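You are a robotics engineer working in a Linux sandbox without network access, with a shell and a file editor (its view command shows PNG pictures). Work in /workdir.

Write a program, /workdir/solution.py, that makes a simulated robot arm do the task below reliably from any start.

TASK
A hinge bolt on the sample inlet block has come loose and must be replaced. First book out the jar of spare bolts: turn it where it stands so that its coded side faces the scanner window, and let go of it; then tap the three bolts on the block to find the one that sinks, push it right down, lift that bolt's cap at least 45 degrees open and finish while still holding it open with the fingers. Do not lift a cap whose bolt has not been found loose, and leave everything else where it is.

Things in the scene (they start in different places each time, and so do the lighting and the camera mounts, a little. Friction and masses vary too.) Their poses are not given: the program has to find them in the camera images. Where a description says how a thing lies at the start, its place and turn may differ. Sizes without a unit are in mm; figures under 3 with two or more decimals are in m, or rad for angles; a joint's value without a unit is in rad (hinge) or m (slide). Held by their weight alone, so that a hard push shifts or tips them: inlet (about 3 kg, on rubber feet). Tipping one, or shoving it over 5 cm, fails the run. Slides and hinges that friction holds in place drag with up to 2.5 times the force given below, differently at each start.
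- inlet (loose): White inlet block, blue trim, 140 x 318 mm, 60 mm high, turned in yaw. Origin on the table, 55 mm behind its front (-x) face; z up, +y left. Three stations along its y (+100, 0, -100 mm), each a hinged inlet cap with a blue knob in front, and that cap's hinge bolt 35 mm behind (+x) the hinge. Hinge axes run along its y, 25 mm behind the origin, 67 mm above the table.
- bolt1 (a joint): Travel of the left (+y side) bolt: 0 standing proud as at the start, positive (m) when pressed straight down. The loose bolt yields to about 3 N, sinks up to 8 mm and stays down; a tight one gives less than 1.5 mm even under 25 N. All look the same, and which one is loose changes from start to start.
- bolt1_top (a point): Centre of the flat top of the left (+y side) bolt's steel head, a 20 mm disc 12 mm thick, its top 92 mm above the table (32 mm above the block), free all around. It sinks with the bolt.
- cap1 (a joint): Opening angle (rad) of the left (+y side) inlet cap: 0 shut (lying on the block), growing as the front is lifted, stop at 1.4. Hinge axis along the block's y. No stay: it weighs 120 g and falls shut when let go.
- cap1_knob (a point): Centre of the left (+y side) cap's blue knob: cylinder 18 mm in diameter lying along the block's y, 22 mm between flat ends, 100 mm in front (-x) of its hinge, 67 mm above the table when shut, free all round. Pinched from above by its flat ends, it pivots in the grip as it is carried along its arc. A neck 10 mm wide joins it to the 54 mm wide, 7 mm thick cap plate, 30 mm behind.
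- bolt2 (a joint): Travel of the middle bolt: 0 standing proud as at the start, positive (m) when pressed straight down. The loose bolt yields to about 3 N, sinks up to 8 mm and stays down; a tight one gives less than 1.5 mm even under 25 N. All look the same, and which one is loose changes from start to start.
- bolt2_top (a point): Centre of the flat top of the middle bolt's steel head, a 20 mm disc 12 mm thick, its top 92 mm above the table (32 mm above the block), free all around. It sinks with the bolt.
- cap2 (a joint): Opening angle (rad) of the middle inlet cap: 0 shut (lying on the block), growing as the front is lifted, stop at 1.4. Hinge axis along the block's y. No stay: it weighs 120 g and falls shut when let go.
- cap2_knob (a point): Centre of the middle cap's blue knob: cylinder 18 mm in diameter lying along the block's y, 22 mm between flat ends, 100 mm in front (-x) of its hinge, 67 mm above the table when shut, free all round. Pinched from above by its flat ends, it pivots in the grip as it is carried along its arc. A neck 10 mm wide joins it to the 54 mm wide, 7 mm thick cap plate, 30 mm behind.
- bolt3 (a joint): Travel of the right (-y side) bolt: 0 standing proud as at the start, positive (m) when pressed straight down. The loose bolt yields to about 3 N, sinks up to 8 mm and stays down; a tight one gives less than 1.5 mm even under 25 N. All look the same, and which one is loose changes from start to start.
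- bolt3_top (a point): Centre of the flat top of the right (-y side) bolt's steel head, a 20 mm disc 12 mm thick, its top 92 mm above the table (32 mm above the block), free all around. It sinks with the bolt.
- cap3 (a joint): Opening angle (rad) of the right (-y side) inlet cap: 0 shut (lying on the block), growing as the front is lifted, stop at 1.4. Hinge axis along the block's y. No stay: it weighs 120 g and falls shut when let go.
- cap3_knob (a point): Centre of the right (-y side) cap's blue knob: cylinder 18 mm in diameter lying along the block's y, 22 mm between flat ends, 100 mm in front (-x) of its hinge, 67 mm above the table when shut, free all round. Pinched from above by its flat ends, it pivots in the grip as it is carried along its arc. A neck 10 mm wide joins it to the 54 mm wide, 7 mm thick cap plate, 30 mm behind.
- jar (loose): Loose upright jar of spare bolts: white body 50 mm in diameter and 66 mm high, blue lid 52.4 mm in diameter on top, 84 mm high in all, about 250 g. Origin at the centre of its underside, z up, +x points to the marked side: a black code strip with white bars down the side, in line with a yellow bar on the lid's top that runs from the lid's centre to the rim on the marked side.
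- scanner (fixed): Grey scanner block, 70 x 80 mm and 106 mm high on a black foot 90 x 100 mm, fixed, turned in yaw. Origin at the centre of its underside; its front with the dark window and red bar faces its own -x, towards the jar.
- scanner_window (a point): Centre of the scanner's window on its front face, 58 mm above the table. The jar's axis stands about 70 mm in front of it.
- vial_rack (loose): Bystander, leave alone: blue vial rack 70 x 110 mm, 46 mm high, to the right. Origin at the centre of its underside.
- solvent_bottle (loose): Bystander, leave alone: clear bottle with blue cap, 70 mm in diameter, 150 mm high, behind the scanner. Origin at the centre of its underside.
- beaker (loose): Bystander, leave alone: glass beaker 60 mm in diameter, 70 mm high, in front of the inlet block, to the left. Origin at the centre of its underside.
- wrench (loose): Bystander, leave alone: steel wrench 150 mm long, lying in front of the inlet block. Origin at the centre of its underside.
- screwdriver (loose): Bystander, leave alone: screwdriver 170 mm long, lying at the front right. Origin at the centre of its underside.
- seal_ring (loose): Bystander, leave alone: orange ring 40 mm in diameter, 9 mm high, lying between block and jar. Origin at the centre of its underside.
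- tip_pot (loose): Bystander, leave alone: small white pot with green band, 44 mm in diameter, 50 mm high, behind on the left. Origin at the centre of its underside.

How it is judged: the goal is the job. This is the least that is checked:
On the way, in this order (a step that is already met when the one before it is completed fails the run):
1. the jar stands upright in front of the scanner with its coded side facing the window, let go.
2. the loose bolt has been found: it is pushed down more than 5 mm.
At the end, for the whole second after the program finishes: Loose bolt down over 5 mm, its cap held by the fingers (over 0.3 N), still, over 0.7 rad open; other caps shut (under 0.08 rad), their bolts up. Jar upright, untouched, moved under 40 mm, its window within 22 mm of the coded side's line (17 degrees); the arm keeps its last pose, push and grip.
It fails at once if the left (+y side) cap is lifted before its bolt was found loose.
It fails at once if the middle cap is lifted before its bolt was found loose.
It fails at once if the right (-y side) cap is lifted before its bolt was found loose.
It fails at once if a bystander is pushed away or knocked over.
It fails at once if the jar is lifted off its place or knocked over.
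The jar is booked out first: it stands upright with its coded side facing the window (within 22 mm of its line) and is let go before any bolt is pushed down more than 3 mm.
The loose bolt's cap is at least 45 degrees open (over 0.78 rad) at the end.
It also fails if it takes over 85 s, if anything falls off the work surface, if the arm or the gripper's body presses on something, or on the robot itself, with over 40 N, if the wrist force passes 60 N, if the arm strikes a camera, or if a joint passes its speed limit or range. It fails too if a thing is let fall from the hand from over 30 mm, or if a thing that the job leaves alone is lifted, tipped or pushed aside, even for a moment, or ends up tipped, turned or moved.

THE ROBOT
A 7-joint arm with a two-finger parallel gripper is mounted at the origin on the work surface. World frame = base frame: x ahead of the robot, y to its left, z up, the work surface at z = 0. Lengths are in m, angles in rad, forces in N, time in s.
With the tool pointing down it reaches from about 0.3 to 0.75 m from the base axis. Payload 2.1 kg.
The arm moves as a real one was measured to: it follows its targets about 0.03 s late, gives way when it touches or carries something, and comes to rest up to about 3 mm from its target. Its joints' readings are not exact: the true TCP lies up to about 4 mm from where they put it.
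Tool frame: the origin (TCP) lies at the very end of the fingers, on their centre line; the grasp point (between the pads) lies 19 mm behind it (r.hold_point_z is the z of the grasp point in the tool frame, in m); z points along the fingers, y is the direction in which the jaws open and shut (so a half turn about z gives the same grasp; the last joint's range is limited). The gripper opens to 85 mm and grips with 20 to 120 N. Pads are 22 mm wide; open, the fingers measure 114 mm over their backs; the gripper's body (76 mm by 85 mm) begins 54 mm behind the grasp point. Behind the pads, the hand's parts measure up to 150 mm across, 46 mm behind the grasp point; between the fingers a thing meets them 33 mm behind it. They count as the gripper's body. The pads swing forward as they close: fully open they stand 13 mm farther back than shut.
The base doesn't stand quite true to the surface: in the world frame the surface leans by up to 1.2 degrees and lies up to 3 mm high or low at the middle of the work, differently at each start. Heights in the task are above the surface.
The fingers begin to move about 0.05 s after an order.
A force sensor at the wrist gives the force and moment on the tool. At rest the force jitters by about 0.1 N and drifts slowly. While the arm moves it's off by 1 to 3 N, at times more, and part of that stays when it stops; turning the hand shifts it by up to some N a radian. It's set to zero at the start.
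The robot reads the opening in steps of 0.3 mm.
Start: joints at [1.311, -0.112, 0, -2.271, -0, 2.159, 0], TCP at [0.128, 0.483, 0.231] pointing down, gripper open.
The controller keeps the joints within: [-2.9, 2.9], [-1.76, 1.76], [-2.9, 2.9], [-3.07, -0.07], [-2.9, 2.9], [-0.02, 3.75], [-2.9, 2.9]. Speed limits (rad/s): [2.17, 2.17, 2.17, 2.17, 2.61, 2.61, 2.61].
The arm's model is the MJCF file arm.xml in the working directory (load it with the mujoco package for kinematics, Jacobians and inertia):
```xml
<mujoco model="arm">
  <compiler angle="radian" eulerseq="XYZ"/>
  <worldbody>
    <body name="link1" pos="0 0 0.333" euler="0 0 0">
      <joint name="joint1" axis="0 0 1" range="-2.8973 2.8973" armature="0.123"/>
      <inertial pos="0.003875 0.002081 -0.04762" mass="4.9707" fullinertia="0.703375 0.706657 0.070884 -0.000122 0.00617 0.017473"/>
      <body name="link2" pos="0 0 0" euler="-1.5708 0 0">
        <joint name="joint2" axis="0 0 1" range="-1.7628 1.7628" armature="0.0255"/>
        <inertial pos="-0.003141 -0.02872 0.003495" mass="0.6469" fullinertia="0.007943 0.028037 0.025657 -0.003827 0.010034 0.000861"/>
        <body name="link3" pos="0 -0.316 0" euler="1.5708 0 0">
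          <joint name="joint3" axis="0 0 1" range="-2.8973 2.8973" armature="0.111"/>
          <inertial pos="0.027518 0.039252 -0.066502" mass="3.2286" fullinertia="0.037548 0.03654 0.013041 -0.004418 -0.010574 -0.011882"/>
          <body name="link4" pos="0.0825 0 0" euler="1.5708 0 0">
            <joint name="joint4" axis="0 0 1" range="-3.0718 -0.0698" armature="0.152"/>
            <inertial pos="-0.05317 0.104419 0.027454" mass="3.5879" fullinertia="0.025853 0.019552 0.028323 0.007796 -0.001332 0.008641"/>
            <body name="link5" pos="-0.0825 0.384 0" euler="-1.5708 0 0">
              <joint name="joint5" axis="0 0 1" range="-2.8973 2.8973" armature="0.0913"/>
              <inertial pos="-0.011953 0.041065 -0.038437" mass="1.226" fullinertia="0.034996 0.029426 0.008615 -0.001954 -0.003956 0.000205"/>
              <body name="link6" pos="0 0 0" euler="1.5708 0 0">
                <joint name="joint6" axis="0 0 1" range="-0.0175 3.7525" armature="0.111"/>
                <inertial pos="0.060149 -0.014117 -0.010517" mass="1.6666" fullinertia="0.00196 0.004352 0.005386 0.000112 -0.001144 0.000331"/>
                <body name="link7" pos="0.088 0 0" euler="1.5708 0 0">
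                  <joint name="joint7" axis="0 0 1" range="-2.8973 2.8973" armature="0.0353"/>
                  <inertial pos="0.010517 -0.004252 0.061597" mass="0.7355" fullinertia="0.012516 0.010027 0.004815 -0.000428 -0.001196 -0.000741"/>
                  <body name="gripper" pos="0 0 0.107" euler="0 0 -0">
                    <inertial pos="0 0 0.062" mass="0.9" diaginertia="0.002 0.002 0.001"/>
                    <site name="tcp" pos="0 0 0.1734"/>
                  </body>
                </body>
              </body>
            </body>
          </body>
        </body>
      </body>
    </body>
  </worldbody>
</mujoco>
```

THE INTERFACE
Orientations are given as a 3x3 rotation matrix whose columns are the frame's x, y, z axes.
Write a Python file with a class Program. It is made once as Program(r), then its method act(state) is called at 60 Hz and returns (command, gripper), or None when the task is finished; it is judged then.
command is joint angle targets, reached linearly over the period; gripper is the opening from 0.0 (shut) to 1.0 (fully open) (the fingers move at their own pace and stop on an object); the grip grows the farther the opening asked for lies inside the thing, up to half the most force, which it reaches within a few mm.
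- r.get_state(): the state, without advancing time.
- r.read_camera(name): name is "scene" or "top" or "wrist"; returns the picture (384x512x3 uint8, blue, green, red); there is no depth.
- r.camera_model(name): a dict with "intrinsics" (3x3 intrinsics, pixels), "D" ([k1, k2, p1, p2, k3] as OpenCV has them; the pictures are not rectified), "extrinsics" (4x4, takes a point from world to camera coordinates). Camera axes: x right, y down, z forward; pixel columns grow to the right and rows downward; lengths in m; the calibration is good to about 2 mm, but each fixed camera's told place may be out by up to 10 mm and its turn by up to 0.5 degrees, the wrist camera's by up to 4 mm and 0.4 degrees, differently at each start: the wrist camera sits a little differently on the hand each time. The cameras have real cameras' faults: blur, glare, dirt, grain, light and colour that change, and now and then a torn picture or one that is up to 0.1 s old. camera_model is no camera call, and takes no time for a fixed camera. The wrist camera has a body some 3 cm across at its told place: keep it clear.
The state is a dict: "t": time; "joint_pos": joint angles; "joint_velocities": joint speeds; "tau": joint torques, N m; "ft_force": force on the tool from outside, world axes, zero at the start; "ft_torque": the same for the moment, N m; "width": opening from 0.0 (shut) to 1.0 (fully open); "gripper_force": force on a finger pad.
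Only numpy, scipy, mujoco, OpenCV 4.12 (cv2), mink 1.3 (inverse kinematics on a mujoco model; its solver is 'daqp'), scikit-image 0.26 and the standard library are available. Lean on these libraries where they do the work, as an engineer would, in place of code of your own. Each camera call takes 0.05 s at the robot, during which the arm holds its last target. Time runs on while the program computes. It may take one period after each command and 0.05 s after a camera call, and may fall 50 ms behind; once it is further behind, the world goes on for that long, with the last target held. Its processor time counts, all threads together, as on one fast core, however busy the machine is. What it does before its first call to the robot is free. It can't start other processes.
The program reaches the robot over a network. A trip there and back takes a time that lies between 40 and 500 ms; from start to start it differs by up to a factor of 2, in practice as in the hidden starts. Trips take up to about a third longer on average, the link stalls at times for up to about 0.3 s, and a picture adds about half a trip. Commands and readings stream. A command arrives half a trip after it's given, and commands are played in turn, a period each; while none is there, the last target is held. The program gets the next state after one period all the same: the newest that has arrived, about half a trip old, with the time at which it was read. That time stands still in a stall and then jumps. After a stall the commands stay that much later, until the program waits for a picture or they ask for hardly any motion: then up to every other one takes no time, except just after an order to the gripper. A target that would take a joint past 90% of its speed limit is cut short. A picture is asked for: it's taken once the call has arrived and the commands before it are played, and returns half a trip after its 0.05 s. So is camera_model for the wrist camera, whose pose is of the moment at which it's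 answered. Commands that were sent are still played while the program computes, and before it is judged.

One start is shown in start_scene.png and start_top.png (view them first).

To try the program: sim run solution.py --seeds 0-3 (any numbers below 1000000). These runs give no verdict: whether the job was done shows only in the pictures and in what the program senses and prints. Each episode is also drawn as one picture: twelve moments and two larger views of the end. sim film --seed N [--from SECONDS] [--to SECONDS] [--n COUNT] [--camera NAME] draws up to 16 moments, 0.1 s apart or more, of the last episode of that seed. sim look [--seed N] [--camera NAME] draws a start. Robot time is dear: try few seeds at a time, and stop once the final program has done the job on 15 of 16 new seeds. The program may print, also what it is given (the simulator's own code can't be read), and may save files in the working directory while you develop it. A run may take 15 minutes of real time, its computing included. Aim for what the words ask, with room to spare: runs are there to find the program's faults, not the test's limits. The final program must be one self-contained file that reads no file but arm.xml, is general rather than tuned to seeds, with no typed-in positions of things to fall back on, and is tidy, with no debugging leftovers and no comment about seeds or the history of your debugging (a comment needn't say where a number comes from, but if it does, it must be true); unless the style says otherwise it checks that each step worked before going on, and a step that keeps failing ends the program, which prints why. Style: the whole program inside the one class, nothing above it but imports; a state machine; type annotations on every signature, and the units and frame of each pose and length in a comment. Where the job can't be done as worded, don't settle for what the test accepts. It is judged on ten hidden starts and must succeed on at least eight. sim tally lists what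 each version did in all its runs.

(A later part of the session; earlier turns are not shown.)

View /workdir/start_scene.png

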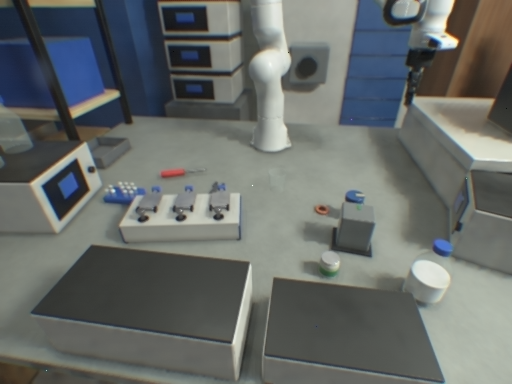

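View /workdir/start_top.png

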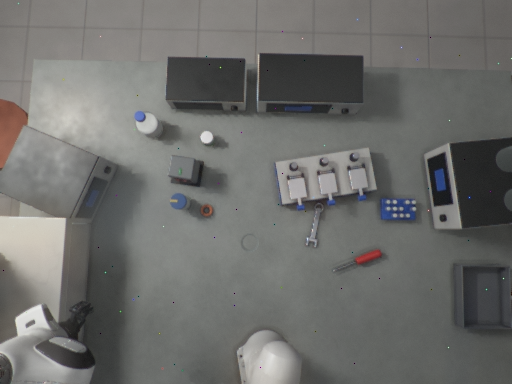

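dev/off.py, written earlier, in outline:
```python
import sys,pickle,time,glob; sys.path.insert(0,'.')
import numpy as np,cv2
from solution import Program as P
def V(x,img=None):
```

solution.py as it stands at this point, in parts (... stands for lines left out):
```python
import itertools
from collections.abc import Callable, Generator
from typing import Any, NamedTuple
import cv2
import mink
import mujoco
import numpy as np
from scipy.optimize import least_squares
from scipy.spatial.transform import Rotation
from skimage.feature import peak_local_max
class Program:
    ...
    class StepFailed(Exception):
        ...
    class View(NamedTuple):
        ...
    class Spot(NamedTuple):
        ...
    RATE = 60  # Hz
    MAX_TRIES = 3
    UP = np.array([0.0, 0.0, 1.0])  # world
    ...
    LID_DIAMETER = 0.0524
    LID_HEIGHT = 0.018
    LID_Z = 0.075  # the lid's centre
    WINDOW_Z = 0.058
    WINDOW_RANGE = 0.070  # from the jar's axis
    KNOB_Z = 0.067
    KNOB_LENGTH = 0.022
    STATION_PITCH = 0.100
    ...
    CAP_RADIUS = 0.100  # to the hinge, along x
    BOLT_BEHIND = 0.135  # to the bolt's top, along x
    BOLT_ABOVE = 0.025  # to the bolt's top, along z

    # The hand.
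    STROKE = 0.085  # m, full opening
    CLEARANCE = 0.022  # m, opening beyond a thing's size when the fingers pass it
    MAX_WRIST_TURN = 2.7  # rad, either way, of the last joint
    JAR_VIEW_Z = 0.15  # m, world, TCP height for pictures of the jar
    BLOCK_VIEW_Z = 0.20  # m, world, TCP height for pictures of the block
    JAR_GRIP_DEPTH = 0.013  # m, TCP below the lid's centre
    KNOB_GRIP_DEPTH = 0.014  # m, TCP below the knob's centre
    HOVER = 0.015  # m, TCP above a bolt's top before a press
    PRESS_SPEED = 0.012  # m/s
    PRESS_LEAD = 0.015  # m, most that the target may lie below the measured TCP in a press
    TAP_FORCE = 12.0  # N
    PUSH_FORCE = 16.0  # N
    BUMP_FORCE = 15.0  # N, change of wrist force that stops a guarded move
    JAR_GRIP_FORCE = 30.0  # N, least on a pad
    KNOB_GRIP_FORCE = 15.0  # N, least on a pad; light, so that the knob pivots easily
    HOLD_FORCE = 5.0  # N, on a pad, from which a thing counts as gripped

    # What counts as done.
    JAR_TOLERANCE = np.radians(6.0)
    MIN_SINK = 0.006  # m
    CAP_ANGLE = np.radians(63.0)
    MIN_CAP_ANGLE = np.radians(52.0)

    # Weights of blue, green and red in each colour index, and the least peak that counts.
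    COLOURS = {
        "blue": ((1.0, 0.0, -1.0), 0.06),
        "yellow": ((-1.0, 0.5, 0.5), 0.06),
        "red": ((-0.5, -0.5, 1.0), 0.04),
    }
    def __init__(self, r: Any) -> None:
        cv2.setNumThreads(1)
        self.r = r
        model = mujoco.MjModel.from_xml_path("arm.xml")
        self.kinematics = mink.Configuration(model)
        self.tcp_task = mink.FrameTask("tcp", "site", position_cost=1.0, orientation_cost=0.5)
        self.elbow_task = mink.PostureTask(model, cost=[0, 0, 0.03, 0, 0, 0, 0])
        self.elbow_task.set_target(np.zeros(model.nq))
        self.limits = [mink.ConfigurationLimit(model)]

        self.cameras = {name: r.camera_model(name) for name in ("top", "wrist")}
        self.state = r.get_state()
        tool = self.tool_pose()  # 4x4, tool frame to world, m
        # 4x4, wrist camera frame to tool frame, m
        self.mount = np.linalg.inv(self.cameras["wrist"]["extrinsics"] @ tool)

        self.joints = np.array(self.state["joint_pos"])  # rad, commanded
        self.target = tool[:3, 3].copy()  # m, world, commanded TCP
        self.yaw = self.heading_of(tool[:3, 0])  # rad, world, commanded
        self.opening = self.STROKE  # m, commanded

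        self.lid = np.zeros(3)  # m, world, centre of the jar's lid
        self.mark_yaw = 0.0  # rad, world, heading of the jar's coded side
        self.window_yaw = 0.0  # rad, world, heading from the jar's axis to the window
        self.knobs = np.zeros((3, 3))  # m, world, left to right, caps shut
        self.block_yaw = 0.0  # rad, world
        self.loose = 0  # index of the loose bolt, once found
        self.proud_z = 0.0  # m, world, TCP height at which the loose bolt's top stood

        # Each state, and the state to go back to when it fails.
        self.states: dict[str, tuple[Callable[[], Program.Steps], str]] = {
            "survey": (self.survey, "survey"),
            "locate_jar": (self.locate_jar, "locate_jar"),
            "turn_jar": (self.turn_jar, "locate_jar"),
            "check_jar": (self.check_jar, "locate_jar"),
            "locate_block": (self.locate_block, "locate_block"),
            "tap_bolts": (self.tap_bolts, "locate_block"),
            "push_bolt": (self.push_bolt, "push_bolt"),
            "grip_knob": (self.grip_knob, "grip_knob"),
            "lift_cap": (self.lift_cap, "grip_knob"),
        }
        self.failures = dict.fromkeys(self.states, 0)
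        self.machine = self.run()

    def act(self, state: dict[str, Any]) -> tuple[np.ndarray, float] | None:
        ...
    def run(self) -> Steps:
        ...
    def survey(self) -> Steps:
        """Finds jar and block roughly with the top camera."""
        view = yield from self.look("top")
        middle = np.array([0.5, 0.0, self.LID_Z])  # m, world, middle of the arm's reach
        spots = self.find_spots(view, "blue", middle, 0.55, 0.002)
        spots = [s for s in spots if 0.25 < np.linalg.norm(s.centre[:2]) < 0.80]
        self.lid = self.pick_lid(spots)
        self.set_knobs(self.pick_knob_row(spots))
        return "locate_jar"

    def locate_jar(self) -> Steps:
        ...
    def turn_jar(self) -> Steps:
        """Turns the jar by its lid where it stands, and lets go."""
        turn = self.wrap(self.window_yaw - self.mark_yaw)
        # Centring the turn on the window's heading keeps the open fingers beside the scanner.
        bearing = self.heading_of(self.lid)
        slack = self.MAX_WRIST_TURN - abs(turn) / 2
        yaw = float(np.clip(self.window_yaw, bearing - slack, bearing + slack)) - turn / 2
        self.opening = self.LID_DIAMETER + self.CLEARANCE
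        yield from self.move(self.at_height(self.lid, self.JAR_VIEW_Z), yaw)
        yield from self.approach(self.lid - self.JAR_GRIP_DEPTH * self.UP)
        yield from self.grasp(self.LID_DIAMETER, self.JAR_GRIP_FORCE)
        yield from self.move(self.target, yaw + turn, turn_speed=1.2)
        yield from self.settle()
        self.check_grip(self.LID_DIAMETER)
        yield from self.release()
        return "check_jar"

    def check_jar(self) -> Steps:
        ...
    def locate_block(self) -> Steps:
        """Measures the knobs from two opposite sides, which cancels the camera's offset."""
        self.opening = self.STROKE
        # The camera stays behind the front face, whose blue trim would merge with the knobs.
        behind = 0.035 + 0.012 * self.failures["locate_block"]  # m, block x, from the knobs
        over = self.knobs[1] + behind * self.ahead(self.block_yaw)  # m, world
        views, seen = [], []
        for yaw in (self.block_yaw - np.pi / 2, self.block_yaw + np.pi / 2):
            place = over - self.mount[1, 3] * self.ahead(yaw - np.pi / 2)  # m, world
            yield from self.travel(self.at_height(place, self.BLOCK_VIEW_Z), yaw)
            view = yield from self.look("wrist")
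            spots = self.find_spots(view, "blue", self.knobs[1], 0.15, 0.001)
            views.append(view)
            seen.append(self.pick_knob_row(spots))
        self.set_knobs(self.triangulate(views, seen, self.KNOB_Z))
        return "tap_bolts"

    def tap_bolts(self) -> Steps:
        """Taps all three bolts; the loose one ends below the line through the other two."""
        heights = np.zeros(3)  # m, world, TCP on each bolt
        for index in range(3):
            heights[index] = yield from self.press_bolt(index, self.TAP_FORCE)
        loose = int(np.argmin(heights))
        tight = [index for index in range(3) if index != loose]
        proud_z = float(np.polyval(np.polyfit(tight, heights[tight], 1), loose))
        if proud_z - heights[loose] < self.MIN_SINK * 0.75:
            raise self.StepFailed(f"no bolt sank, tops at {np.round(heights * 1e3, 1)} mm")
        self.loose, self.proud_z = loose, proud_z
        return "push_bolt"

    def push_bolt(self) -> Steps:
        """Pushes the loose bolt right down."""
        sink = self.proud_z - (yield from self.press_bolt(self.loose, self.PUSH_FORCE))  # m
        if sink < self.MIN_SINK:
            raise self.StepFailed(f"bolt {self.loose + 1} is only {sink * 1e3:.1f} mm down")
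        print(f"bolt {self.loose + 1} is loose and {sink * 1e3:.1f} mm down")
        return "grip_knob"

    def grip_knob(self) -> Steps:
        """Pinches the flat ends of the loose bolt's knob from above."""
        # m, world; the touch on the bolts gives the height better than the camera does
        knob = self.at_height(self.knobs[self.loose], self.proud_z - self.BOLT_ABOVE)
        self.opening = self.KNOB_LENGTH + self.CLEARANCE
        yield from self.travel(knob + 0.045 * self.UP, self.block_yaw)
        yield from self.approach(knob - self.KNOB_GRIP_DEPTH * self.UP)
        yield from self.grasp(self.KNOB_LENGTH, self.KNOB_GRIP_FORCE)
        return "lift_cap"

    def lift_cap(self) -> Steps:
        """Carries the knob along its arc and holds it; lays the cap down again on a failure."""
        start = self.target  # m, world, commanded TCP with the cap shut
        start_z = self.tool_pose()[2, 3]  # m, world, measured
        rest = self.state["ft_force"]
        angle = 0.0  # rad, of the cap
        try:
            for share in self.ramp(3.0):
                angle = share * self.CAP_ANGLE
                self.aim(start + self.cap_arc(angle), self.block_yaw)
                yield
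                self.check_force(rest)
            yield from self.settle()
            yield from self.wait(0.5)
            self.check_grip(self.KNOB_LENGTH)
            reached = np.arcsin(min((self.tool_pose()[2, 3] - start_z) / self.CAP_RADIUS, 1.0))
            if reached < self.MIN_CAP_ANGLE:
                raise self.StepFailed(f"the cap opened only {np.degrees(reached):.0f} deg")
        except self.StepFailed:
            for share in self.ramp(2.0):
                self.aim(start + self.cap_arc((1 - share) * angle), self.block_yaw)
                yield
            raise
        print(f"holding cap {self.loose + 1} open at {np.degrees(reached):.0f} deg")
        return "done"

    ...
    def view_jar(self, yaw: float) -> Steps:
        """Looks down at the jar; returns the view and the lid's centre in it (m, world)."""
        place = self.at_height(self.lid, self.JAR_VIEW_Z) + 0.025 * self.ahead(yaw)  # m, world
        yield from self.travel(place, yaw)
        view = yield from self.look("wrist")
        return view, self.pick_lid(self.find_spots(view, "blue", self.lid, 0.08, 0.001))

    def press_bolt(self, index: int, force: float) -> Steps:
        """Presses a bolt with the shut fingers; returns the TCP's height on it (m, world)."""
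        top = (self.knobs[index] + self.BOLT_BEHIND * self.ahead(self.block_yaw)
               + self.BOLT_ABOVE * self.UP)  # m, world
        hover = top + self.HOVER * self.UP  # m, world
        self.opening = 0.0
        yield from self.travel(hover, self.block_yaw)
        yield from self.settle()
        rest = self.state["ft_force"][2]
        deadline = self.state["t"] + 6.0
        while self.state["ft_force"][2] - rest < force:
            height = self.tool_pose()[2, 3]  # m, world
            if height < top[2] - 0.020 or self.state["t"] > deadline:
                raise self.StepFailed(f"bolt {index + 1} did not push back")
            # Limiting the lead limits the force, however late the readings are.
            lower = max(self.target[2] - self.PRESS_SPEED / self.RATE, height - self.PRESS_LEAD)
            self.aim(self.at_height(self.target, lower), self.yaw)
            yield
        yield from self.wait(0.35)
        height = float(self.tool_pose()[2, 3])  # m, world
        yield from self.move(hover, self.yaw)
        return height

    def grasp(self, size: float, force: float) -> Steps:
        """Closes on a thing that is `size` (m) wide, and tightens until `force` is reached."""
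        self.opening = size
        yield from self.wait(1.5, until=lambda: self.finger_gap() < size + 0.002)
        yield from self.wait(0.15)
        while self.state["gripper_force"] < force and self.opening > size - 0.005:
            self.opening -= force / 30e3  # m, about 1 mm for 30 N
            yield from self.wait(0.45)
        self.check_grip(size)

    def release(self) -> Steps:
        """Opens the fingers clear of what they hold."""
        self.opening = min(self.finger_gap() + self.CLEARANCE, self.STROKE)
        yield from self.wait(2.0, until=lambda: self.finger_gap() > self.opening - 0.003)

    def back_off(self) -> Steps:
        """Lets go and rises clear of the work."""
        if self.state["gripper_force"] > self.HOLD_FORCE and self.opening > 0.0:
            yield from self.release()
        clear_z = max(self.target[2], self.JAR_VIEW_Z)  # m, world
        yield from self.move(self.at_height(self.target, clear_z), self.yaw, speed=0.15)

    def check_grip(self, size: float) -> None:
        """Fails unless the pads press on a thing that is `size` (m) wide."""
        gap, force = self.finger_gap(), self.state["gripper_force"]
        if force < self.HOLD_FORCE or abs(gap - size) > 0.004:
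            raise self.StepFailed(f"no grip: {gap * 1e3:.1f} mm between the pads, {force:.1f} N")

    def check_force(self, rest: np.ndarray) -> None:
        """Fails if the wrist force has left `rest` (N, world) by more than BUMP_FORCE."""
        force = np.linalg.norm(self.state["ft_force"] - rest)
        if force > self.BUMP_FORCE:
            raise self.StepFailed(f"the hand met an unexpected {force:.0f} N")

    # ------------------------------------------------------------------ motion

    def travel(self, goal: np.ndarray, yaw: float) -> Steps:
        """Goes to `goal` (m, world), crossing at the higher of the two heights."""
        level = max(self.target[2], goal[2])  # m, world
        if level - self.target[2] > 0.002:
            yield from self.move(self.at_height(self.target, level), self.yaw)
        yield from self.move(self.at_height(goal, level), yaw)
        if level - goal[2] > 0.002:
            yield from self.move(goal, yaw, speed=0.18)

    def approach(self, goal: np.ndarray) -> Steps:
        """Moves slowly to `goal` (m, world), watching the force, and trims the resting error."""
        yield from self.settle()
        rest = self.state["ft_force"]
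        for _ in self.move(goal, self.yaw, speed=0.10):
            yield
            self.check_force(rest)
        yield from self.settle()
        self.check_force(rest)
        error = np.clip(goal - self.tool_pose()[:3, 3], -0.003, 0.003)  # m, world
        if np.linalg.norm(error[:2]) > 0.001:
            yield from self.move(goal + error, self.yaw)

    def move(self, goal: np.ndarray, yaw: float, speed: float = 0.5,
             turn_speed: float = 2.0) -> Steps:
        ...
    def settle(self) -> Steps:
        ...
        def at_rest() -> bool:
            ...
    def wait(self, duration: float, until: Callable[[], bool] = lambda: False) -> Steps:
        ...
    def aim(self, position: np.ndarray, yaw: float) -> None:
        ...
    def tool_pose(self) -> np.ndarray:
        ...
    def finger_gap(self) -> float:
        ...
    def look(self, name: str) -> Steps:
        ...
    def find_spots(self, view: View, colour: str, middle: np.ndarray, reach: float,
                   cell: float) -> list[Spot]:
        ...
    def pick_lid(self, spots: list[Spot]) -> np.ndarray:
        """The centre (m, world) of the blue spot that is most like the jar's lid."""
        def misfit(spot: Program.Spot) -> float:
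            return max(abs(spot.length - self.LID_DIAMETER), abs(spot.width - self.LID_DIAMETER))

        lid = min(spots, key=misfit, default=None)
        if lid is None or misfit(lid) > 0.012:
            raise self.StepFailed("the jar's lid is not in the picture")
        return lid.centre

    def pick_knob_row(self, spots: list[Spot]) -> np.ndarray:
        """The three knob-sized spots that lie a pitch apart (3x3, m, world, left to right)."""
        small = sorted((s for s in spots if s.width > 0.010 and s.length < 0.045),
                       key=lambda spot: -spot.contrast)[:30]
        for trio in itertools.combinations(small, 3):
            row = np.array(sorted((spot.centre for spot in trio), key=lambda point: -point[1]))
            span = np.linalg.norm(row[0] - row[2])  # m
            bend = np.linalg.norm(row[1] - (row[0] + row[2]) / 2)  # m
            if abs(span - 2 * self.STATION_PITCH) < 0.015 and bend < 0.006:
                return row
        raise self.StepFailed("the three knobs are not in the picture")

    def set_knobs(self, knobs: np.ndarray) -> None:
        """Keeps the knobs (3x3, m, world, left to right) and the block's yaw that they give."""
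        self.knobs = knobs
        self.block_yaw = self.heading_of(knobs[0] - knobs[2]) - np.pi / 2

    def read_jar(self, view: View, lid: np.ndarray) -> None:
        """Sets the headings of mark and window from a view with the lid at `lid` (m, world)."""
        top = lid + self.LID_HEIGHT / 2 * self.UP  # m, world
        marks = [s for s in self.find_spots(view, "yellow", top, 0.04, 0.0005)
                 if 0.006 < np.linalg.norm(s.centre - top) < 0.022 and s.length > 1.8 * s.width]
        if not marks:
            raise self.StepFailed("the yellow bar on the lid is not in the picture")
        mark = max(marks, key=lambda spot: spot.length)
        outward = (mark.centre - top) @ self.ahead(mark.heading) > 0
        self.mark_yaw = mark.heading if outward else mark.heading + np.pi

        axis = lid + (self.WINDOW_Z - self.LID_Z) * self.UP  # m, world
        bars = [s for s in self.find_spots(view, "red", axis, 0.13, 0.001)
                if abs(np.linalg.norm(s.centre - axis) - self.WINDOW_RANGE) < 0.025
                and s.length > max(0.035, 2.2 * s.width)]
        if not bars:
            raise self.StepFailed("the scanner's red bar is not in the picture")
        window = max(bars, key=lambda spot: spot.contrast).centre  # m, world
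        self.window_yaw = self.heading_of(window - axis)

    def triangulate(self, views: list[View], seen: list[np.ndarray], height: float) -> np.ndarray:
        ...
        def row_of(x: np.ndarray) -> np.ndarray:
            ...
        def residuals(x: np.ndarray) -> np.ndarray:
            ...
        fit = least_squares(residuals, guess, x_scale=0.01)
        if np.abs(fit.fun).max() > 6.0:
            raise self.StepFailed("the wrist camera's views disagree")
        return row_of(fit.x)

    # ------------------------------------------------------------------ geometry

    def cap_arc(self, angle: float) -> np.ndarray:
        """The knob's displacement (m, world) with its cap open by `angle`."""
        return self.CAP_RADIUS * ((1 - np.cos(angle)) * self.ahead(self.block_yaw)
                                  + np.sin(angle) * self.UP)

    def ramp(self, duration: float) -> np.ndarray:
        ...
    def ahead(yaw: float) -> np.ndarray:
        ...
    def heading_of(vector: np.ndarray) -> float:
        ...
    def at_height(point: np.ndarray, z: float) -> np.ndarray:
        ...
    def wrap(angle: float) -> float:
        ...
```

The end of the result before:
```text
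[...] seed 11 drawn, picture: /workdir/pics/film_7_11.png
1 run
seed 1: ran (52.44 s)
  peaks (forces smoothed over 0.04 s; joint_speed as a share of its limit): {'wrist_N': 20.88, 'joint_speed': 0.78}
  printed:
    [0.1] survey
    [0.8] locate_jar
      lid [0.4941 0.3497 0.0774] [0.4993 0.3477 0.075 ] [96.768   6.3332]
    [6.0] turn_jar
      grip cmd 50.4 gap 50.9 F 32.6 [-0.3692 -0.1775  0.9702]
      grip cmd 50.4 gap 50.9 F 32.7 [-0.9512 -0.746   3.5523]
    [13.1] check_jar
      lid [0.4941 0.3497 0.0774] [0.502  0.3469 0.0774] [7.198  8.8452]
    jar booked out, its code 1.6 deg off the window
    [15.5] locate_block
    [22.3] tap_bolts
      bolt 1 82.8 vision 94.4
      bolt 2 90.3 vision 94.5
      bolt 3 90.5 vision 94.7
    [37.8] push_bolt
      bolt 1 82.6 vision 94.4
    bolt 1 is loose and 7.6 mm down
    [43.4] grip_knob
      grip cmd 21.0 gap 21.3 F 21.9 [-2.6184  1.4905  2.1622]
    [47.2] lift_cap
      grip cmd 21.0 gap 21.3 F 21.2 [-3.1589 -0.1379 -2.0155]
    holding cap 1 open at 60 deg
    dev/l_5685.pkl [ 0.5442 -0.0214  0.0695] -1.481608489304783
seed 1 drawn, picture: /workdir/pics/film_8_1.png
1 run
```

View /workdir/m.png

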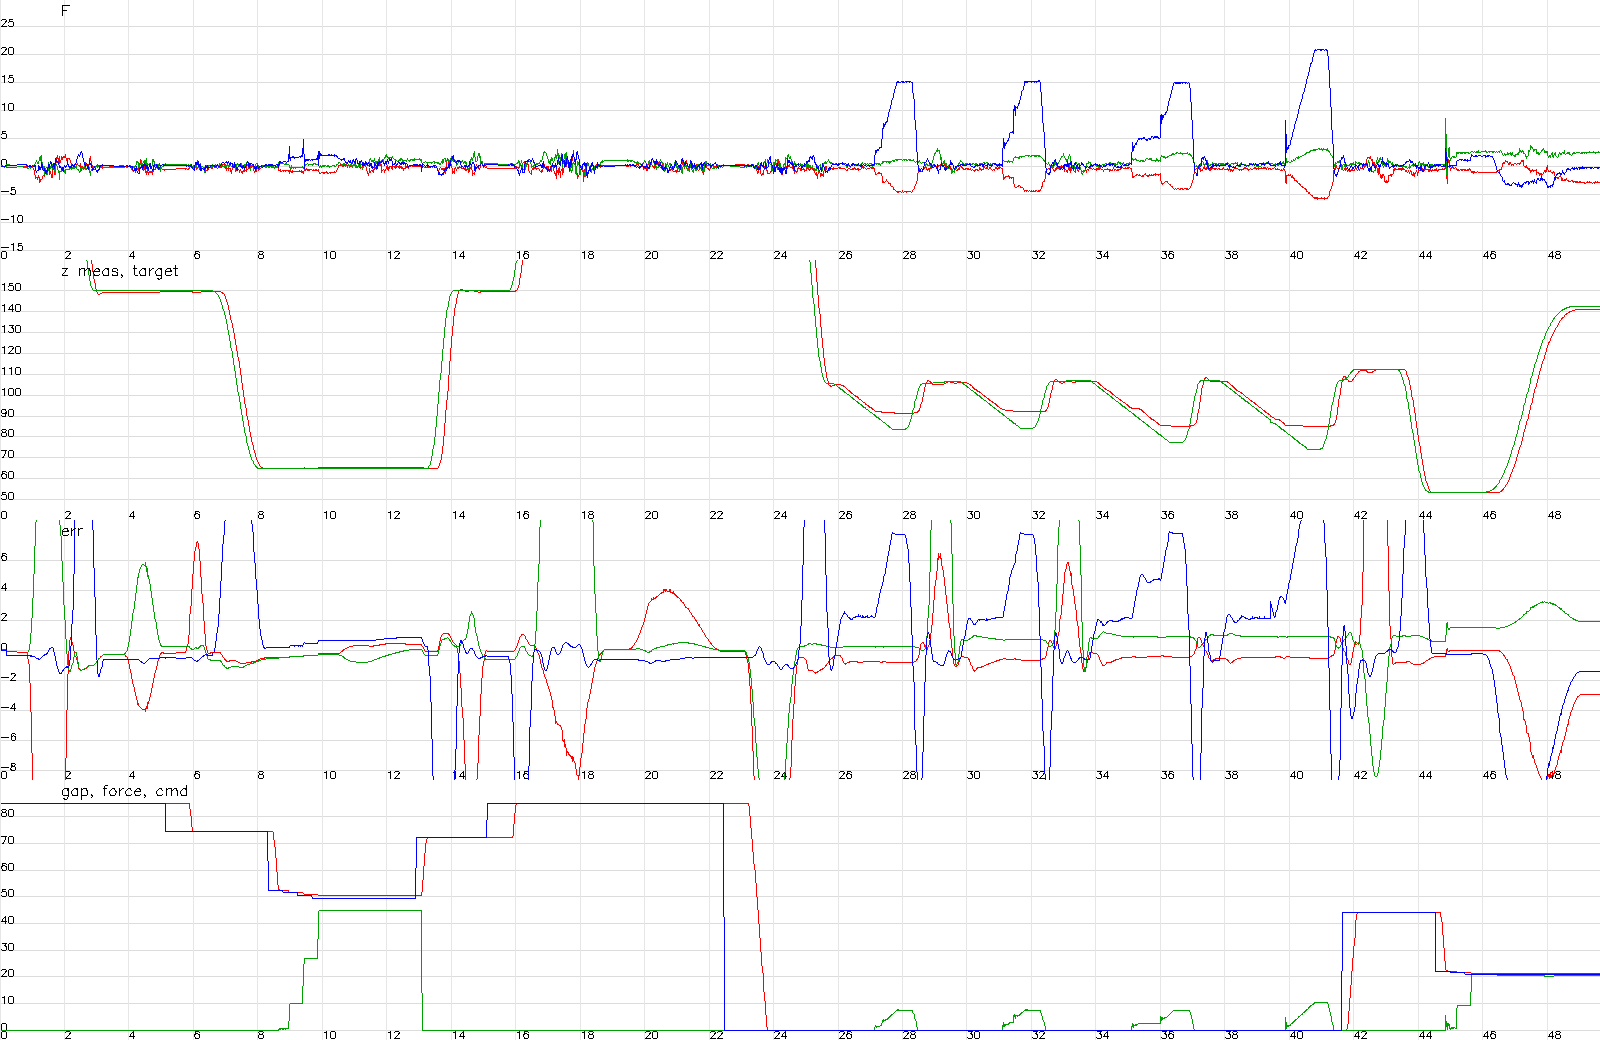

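```bash
cd /workdir; python - <<'E'
s=open('solution.py').read()
def R(a,b):
    global s
    assert s.count(a)==1,a
    s=s.replace(a,b)
R('''        self.opening = size
        yield from self.wait(1.5, until=lambda: self.finger_gap() < size + 0.002)
        yield from self.wait(0.15)
        while self.state["gripper_force"] < force and self.opening > size - 0.005:
            self.opening -= force / 30e3  # m, about 1 mm for 30 N
''','''        self.opening = size - 2 * self.GRIP_STEP
        yield from self.wait(1.5, until=lambda: self.state["gripper_force"] > self.HOLD_FORCE)
        yield from self.wait(0.2)
        while self.state["gripper_force"] < force and self.opening > size - self.SIZE_TOLERANCE:
            self.opening -= self.GRIP_STEP
''')
R("abs(gap - size) > 0.004","abs(gap - size) > self.SIZE_TOLERANCE")
R("""    MAX_WRIST_TURN""" + " = ","""    GRIP_STEP = 0.0005  # m of opening, by which a grip is tightened
    SIZE_TOLERANCE = 0.004  # m, between the opening and the size of the thing gripped
    MAX_WRIST_TURN = """)
R("JAR_GRIP_FORCE = 30.0","JAR_GRIP_FORCE = 25.0")
R("self.finger_gap() > self.opening - 0.003)","self.finger_gap() > self.opening - self.SIZE_TOLERANCE)")
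R("""        yield from self.wait(2.0, until=lambda: self.finger_gap() > self.opening - self.SIZE_TOLERANCE)""",
"""        clear = self.opening - self.SIZE_TOLERANCE  # m, opening
        yield from self.wait(2.0, until=lambda: self.finger_gap() > clear)
        if self.finger_gap() <= clear:
            raise self.StepFailed("the fingers did not open")""")
R("""        if self.state["gripper_force"] > self.HOLD_FORCE and self.opening > 0.0:
            yield from self.release()
""","""        if self.opening > 0.0 and self.state["gripper_force"] > 1.0:
            self.opening = min(self.finger_gap() + self.CLEARANCE, self.STROKE)
            yield from self.wait(0.8)
""")
R("yield from self.move(self.target, yaw + turn, turn_speed=1.2)","yield from self.guarded(self.move(self.target, yaw + turn, turn_speed=1.2))")
R('''    def check_force(self, rest: np.ndarray) -> None:
        """Fails if the wrist force has left `rest` (N, world) by more than BUMP_FORCE."""
        force = np.linalg.norm(self.state["ft_force"] - rest)
        if force > self.BUMP_FORCE:
            raise self.StepFailed(f"the hand met an unexpected {force:.0f} N")
''','''    def guarded(self, *motions: Steps) -> Steps:
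        """Plays motions in turn; fails if the wrist force changes by more than BUMP_FORCE."""
        rest = self.state["ft_force"]  # N, world
        for _ in itertools.chain(*motions):
            yield
            force = np.linalg.norm(self.state["ft_force"] - rest)
            if force > self.BUMP_FORCE:
                raise self.StepFailed(f"the hand met an unexpected {force:.0f} N")
''')
R('''        rest = self.state["ft_force"]
        for _ in self.move(goal, self.yaw, speed=0.10):
            yield
            self.check_force(rest)
        yield from self.settle()
        self.check_force(rest)
''','''        yield from self.guarded(self.move(goal, self.yaw, speed=0.10), self.settle())
''')
a=s.index("        start = self.target  # m, world, commanded TCP with"); b=s.index("            self.check_grip(self.KNOB_LENGTH)")
s=s[:a]+'''        shut = self.target  # m, world, commanded TCP with the cap shut
        shut_z = self.tool_pose()[2, 3]  # m, world, measured
        try:
            yield from self.guarded(self.swing_cap(shut, self.CAP_ANGLE), self.settle(),
                                    self.wait(0.5))
'''+s[b:]
R("reached = np.arcsin(min((self.tool_pose()[2, 3] - start_z) / self.CAP_RADIUS, 1.0))","reached = self.cap_angle(self.tool_pose()[2, 3] - shut_z)")
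R('''            for share in self.ramp(2.0):
                self.aim(start + self.cap_arc((1 - share) * angle), self.block_yaw)
                yield
''','''            yield from self.swing_cap(shut, 0.0)
''')
R('''    def grasp(self''','''    def swing_cap(self, shut: np.ndarray, goal: float) -> Steps:
        """Swings the held cap to the angle `goal`; `shut` is the TCP (m, world) at angle 0."""
        start = self.cap_angle(self.target[2] - shut[2])
        for share in self.ramp(3.0):
            angle = start + share * (goal - start)
            arc = (1 - np.cos(angle)) * self.ahead(self.block_yaw) + np.sin(angle) * self.UP
            self.aim(shut + self.CAP_RADIUS * arc, self.block_yaw)
            yield

    def grasp(self''')
a=s.index("    def cap_arc"); b=s.index("    def ramp")
s=s[:a]+'''    def cap_angle(self, rise: float) -> float:
        """The angle (rad) of a cap whose knob has risen by `rise` (m, world z)."""
        return float(np.arcsin(np.clip(rise / self.CAP_RADIUS, 0.0, 1.0)))

'''+s[b:]
R('''"grip_knob": (self.grip_knob, "grip_knob"),
            "lift_cap": (self.lift_cap, "grip_knob"),''','''"grip_knob": (self.grip_knob, "locate_block"),
            "lift_cap": (self.lift_cap, "locate_block"),''')
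R('''        return "tap_bolts"''','''        return "grip_knob" if self.bolt_down else "tap_bolts"''')
R('''top stood
''','''top stood
        self.bolt_down = False
''')
R('''        print(f"bolt {self.loose + 1} is loose''','''        self.bolt_down = True
        print(f"bolt {self.loose + 1} is loose''')
R("self.MIN_SINK * 0.75","self.MIN_TAP_SINK")
R("    MIN_SINK = 0.006  # m\n","    MIN_TAP_SINK = 0.004  # m of travel, from which a tapped bolt counts as loose\n    MIN_SINK = 0.006  # m of travel, from which it counts as right down\n")
a=s.index("        small = sorted("); b=s.index("    def set_knobs")
s=s[:a]+'''        small = sorted((s for s in spots if s.width > 0.010 and s.length < 0.045),  # m
                       key=lambda spot: -spot.contrast)[:20]
        # The trios whose faintest spot is strongest come first.
        for trio in sorted(itertools.combinations(small, 3), key=lambda trio: -trio[2].contrast):
            row = np.array(sorted((spot.centre for spot in trio), key=lambda point: -point[1]))
            span = np.linalg.norm(row[0] - row[2])  # m
            bend = np.linalg.norm(row[1] - (row[0] + row[2]) / 2)  # m
            if abs(span - 2 * self.STATION_PITCH) < 0.015 and bend < 0.006:
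                return row
        raise self.StepFailed("the three knobs are not in the picture")

'''+s[b:]
# unit comments
R("self.find_spots(view, \"blue\", middle, 0.55, 0.002)","self.find_spots(view, \"blue\", middle, reach=0.55, cell=0.002)  # m")
R("< 0.80]","< 0.80]  # m, from base")
R("self.knobs[1], 0.15, 0.001)","self.knobs[1], reach=0.15, cell=0.001)  # m")
R("""        return view, self.pick_lid(self.find_spots(view, "blue", self.lid, 0.08, 0.001))""","""        spots = self.find_spots(view, "blue", self.lid, reach=0.08, cell=0.001)  # m
        return view, self.pick_lid(spots)""")
R("top, 0.04, 0.0005)","top, reach=0.04, cell=0.0005)  # m")
R("axis, 0.13, 0.001)","axis, reach=0.13, cell=0.001)  # m")
R("misfit(lid) > 0.012:","misfit(lid) > 0.012:  # m")
R("self.travel(knob + 0.045 * self.UP, self.block_yaw)","self.travel(knob + 0.045 * self.UP, self.block_yaw)  # m, above the bolts")
R("""self.state["t"] > deadline:""","""self.state["t"] > deadline:  # m, past any travel""")
R("level - self.target[2] > 0.002:","level - self.target[2] > 0.002:  # m")
R("level - goal[2] > 0.002:","level - goal[2] > 0.002:  # m")
R("(error[:2]) > 0.001:","(error[:2]) > 0.001:  # m")
R("    # What counts as done.","    # What counts as done; angles in rad.")
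open('solution.py','w').write(s)
E
mkdir -p dev/looks; for s in $(seq 20 79); do f=$(sim look --seed $s --camera top | awk '{print $2}'); mv $f dev/looks/$s.png; done
cat > dev/off2.py <<'E'
from off import *
S={x['tag']:x for x in pickle.load(open('dev/s9.pkl','rb'))[0]}
for i in range(20,80):
    print(i,end=' ')
    try: top(V(S['top'],cv2.imread(f'dev/looks/{i}.png')))
    except P.StepFailed as e: print('FAIL',e)
E
python dev/off2.py; awk 'length>100' solution.py
```

```text
20 18 lid [0.4524 0.2174] kn [ 0.5673 -0.0391] [(22, 18, 0.39), (22, 17, 0.39), (24, 18, 0.38), (49, 46, 0.31)] big [(78, 36), (77, 39), (74, 52), (49, 46)]
21 9 lid [0.4924 0.4182] kn [0.491  0.0399] [(19, 15, 0.35), (21, 15, 0.35), (21, 14, 0.34), (50, 48, 0.22)] big [(115, 68), (77, 35), (50, 48)]
22 9 lid [0.4904 0.2431] kn [ 0.4995 -0.2257] [(23, 18, 0.39), (26, 17, 0.39), (23, 16, 0.38), (49, 46, 0.29)] big [(121, 73), (49, 46), (73, 58)]
23 15 lid [0.4892 0.2457] kn [ 0.5193 -0.0811] [(21, 18, 0.4), (23, 18, 0.4), (25, 19, 0.39), (51, 48, 0.28)] big [(122, 74), (51, 48), (114, 82)]
24 16 lid [0.525 0.298] kn [ 0.5066 -0.0128] [(23, 16, 0.38), (22, 19, 0.37), (22, 19, 0.35), (49, 48, 0.31)] big [(78, 36), (77, 38), (67, 43), (49, 48)]
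25 18 lid [0.3917 0.3003] kn [ 0.4851 -0.2337] [(25, 18, 0.35), (27, 20, 0.34), (23, 17, 0.32), (52, 47, 0.3)] big [(71, 52), (81, 39), (52, 47)]
26 13 lid [0.4574 0.3888] kn [ 0.4245 -0.2004] [(25, 16, 0.36), (23, 17, 0.36), (21, 15, 0.36), (51, 49, 0.23)] big [(120, 75), (51, 49), (171, 38), (84, 33)]
27 15 lid [0.4759 0.3355] kn [ 0.5482 -0.0548] [(20, 17, 0.39), (20, 17, 0.37), (23, 17, 0.37), (51, 48, 0.26)] big [(121, 76), (51, 48)]
28 19 lid [0.4606 0.3806] kn [ 0.444  -0.0903] [(20, 16, 0.39), (21, 16, 0.36), (23, 16, 0.35), (53, 48, 0.28)] big [(78, 34), (121, 77), (53, 48)]
29 8 lid [0.4413 0.1981] kn [ 0.4331 -0.1055] [(19, 14, 0.39), (22, 15, 0.37), (23, 15, 0.33), (51, 48, 0.3)] big [(121, 74), (51, 48)]
30 11 lid [0.5093 0.2918] kn [ 0.5113 -0.1568] [(40, 18, 0.39), (26, 18, 0.37), (23, 21, 0.36), (50, 49, 0.31)] big [(122, 75), (50, 49)]
31 20 lid [0.4249 0.3224] kn [ 0.4891 -0.1212] [(23, 16, 0.39), (23, 18, 0.36), (26, 19, 0.34), (51, 47, 0.26)] big [(121, 73), (51, 47)]
32 13 lid [0.57   0.2104] kn [ 0.504  -0.0661] [(22, 17, 0.35), (21, 16, 0.35), (21, 16, 0.34), (53, 48, 0.3)] big [(122, 74), (53, 48), (106, 83)]
33 15 lid [0.5541 0.2849] kn [ 0.5548 -0.1409] [(23, 19, 0.39), (23, 18, 0.39), (23, 19, 0.39), (51, 50, 0.3)] big [(123, 76), (51, 50)]
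34 13 lid [0.472  0.2226] kn [ 0.4647 -0.0694] [(21, 14, 0.42), (22, 18, 0.4), (21, 18, 0.38), (49, 45, 0.29)] big [(121, 74), (49, 45)]
35 10 lid [0.5422 0.2115] kn [ 0.543  -0.0957] [(27, 19, 0.41), (25, 20, 0.4), (25, 19, 0.38), (52, 47, 0.28)] big [(120, 73), (52, 47)]
36 9 lid [0.457  0.2338] kn [ 0.4212 -0.1419] [(25, 17, 0.36), (23, 18, 0.36), (21, 16, 0.34), (52, 48, 0.3)] big [(78, 35), (115, 72), (52, 48)]
37 8 lid [0.3518 0.3024] kn [ 0.5446 -0.0606] [(22, 17, 0.37), (23, 18, 0.37), (23, 17, 0.36), (50, 48, 0.22)] big [(35, 31), (124, 76), (50, 48)]
38 12 lid [0.5314 0.2845] kn [ 0.5229 -0.0141] [(22, 18, 0.37), (27, 20, 0.37), (25, 18, 0.36), (50, 47, 0.33)] big [(79, 37), (116, 70), (50, 47)]
39 11 lid [0.53   0.3736] kn [ 0.5255 -0.1184] [(24, 18, 0.38), (23, 19, 0.26), (53, 49, 0.21), (23, 20, 0.19)] big [(80, 32), (119, 73), (53, 49), (76, 41)]
40 8 lid [0.5092 0.3893] kn [ 0.5361 -0.0121] [(23, 17, 0.35), (21, 16, 0.34), (20, 16, 0.33), (51, 49, 0.28)] big [(122, 72), (51, 49)]
41 8 lid [0.5158 0.3656] kn [ 0.569 -0.019] [(23, 16, 0.33), (26, 19, 0.33), (24, 16, 0.33), (51, 46, 0.19)] big [(76, 33), (117, 71), (51, 46)]
42 14 lid [0.511  0.3599] kn [ 0.5351 -0.0824] [(26, 18, 0.41), (24, 18, 0.39), (25, 18, 0.38), (52, 48, 0.25)] big [(76, 34), (117, 71), (52, 48), (103, 78)]
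43 16 lid [0.5064 0.3034] kn [ 0.5453 -0.078 ] [(25, 18, 0.38), (22, 15, 0.38), (22, 19, 0.37), (52, 48, 0.26)] big [(80, 38), (120, 73), (52, 48)]
44 9 lid [0.4572 0.4002] kn [ 0.4532 -0.102 ] [(21, 15, 0.31), (24, 16, 0.31), (21, 15, 0.3), (51, 51, 0.24)] big [(120, 71), (51, 51)]
45 10 lid [0.5206 0.3339] kn [ 0.5111 -0.0063] [(23, 17, 0.33), (20, 15, 0.33), (23, 17, 0.33), (52, 46, 0.32)] big [(117, 74), (52, 46)]
46 18 lid [0.4857 0.3425] kn [ 0.4835 -0.0804] [(20, 16, 0.42), (22, 15, 0.4), (23, 18, 0.37), (51, 47, 0.28)] big [(77, 34), (117, 71), (51, 47)]
47 10 lid [0.4659 0.3889] kn [ 0.5635 -0.0249] [(22, 16, 0.38), (21, 16, 0.37), (21, 17, 0.36), (53, 48, 0.25)] big [(78, 35), (70, 55), (81, 39), (53, 48)]
48 13 lid [0.3948 0.3615] kn [ 0.5164 -0.1535] [(21, 17, 0.37), (29, 18, 0.37), (24, 17, 0.34), (52, 48, 0.25)] big [(120, 72), (52, 48), (79, 58), (105, 75)]
49 10 lid [0.4793 0.2084] kn [ 0.5155 -0.1533] [(22, 17, 0.37), (28, 18, 0.37), (26, 19, 0.37), (52, 46, 0.3)] big [(122, 79), (52, 46)]
50 17 lid [0.401  0.3751] kn [0.4871 0.0196] [(25, 17, 0.38), (26, 17, 0.38), (23, 18, 0.36), (52, 50, 0.31)] big [(122, 76), (52, 50), (51, 39)]
51 10 lid [0.5688 0.1778] kn [ 0.5347 -0.1152] [(23, 18, 0.42), (22, 18, 0.41), (22, 17, 0.39), (51, 46, 0.31)] big [(125, 75), (51, 46), (102, 84)]
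52 11 lid [0.3659 0.4063] kn [ 0.5117 -0.0324] [(21, 16, 0.37), (21, 16, 0.36), (22, 15, 0.34), (53, 51, 0.23)] big [(78, 36), (118, 72), (53, 51)]
53 11 lid [0.494  0.3195] kn [ 0.4694 -0.157 ] [(22, 17, 0.39), (24, 18, 0.38), (21, 16, 0.37), (50, 48, 0.27)] big [(79, 37), (119, 76), (50, 48)]
54 17 lid [0.4554 0.2731] kn [ 0.5409 -0.0278] [(24, 18, 0.41), (21, 17, 0.4), (22, 18, 0.39), (51, 47, 0.34)] big [(121, 74), (35, 31), (51, 47), (116, 76)]
55 15 lid [0.4945 0.2549] kn [ 0.4485 -0.1051] [(26, 18, 0.33), (24, 17, 0.33), (22, 17, 0.33), (50, 47, 0.31)] big [(76, 34), (117, 71), (50, 47)]
56 8 lid [0.5167 0.281 ] kn [ 0.5365 -0.1217] [(26, 18, 0.34), (26, 18, 0.34), (23, 18, 0.32), (50, 46, 0.26)] big [(69, 41), (87, 48), (50, 46)]
57 9 lid [0.465  0.3329] kn [ 0.5382 -0.014 ] [(20, 14, 0.35), (22, 17, 0.34), (22, 18, 0.33), (51, 49, 0.28)] big [(78, 35), (120, 76), (51, 49)]
58 14 lid [0.58  0.342] kn [ 0.567  -0.1049] [(25, 19, 0.39), (24, 18, 0.38), (25, 20, 0.36), (51, 49, 0.28)] big [(119, 73), (51, 49)]
59 9 lid [0.4998 0.2514] kn [ 0.5727 -0.0459] [(21, 17, 0.36), (21, 17, 0.35), (22, 17, 0.34), (50, 46, 0.28)] big [(76, 33), (117, 70), (50, 46)]
60 8 lid [0.5028 0.2635] kn [ 0.4841 -0.2245] [(26, 18, 0.37), (25, 18, 0.37), (28, 18, 0.37), (51, 48, 0.26)] big [(120, 74), (51, 48)]
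61 9 lid [0.5086 0.3021] kn [ 0.5232 -0.0703] [(21, 15, 0.42), (22, 15, 0.39), (23, 16, 0.38), (52, 46, 0.28)] big [(122, 77), (52, 46)]
62 13 lid [0.4833 0.3021] kn [ 0.4544 -0.0982] [(21, 17, 0.36), (21, 17, 0.34), (24, 18, 0.34), (50, 48, 0.33)] big [(78, 37), (119, 74), (50, 48), (112, 88)]
63 10 lid [0.462  0.4329] kn [0.5646 0.0201] [(23, 17, 0.35), (22, 17, 0.33), (23, 18, 0.31), (51, 50, 0.31)] big [(82, 48), (69, 38), (51, 50)]
64 9 lid [0.5616 0.1661] kn [ 0.5559 -0.0893] [(26, 20, 0.37), (23, 17, 0.35), (24, 17, 0.34), (53, 47, 0.25)] big [(78, 36), (118, 74), (53, 47)]
65 64 lid [0.5786 0.2971] kn [ 0.5497 -0.0225] [(20, 14, 0.43), (22, 17, 0.41), (23, 19, 0.34), (49, 46, 0.33)] big [(68, 39), (49, 46), (64, 34)]
66 13 lid [0.3772 0.255 ] kn [0.5349 0.0204] [(24, 19, 0.42), (26, 18, 0.4), (26, 16, 0.4), (51, 47, 0.25)] big [(121, 74), (51, 47)]
67 15 lid [0.4189 0.3401] kn [ 0.557  -0.0844] [(20, 15, 0.41), (21, 17, 0.41), (23, 18, 0.39), (50, 48, 0.27)] big [(77, 37), (117, 73), (50, 48)]
68 11 lid [0.4144 0.2918] kn [ 0.5422 -0.0393] [(21, 17, 0.37), (24, 17, 0.33), (22, 17, 0.25), (50, 47, 0.25)] big [(123, 73), (50, 47), (70, 39)]
69 61 lid [0.4025 0.4121] kn [ 0.5464 -0.1382] [(23, 20, 0.41), (25, 20, 0.4), (53, 48, 0.4), (25, 17, 0.39)] big [(122, 73), (53, 48), (50, 32)]
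70 13 lid [0.5057 0.3626] kn [ 0.5795 -0.1123] [(25, 18, 0.39), (23, 19, 0.38), (21, 17, 0.37), (50, 49, 0.23)] big [(79, 36), (119, 74), (50, 49)]
71 11 lid [0.4761 0.39  ] kn [ 0.4513 -0.1388] [(22, 17, 0.37), (23, 16, 0.36), (23, 17, 0.35), (53, 49, 0.19)] big [(78, 35), (119, 76), (53, 49)]
72 9 lid [0.4695 0.2995] kn [ 0.4488 -0.1865] [(23, 17, 0.31), (25, 19, 0.31), (26, 18, 0.31), (50, 47, 0.23)] big [(122, 75), (50, 47)]
73 12 lid [0.5692 0.3111] kn [ 0.5346 -0.1209] [(22, 18, 0.4), (26, 18, 0.39), (25, 18, 0.39), (52, 49, 0.31)] big [(120, 73), (52, 49), (137, 38)]
74 26 lid [0.5354 0.2542] kn [ 0.5201 -0.1482] [(25, 21, 0.39), (21, 17, 0.38), (26, 18, 0.38), (51, 47, 0.3)] big [(78, 36), (119, 73), (51, 47)]
75 18 lid [0.4813 0.359 ] kn [ 0.4487 -0.097 ] [(21, 17, 0.39), (24, 18, 0.38), (23, 17, 0.36), (54, 49, 0.21)] big [(120, 73), (54, 49)]
76 18 lid [0.4345 0.3939] kn [0.5383 0.0149] [(25, 18, 0.35), (23, 18, 0.33), (26, 18, 0.33), (53, 49, 0.25)] big [(77, 33), (88, 52), (53, 49), (86, 49)]
77 17 lid [0.4959 0.4071] kn [ 0.5374 -0.108 ] [(24, 18, 0.36), (21, 17, 0.35), (23, 18, 0.34), (52, 49, 0.22)] big [(79, 38), (73, 59), (52, 49)]
78 7 lid [0.4035 0.3566] kn [0.5363 0.068 ] [(23, 17, 0.36), (22, 18, 0.36), (22, 17, 0.35), (53, 49, 0.23)] big [(121, 73), (53, 49)]
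79 9 lid [0.4548 0.2503] kn [ 0.4407 -0.1441] [(21, 16, 0.38), (22, 16, 0.37), (23, 17, 0.37), (51, 48, 0.35)] big [(117, 75), (51, 48), (108, 86)]
```

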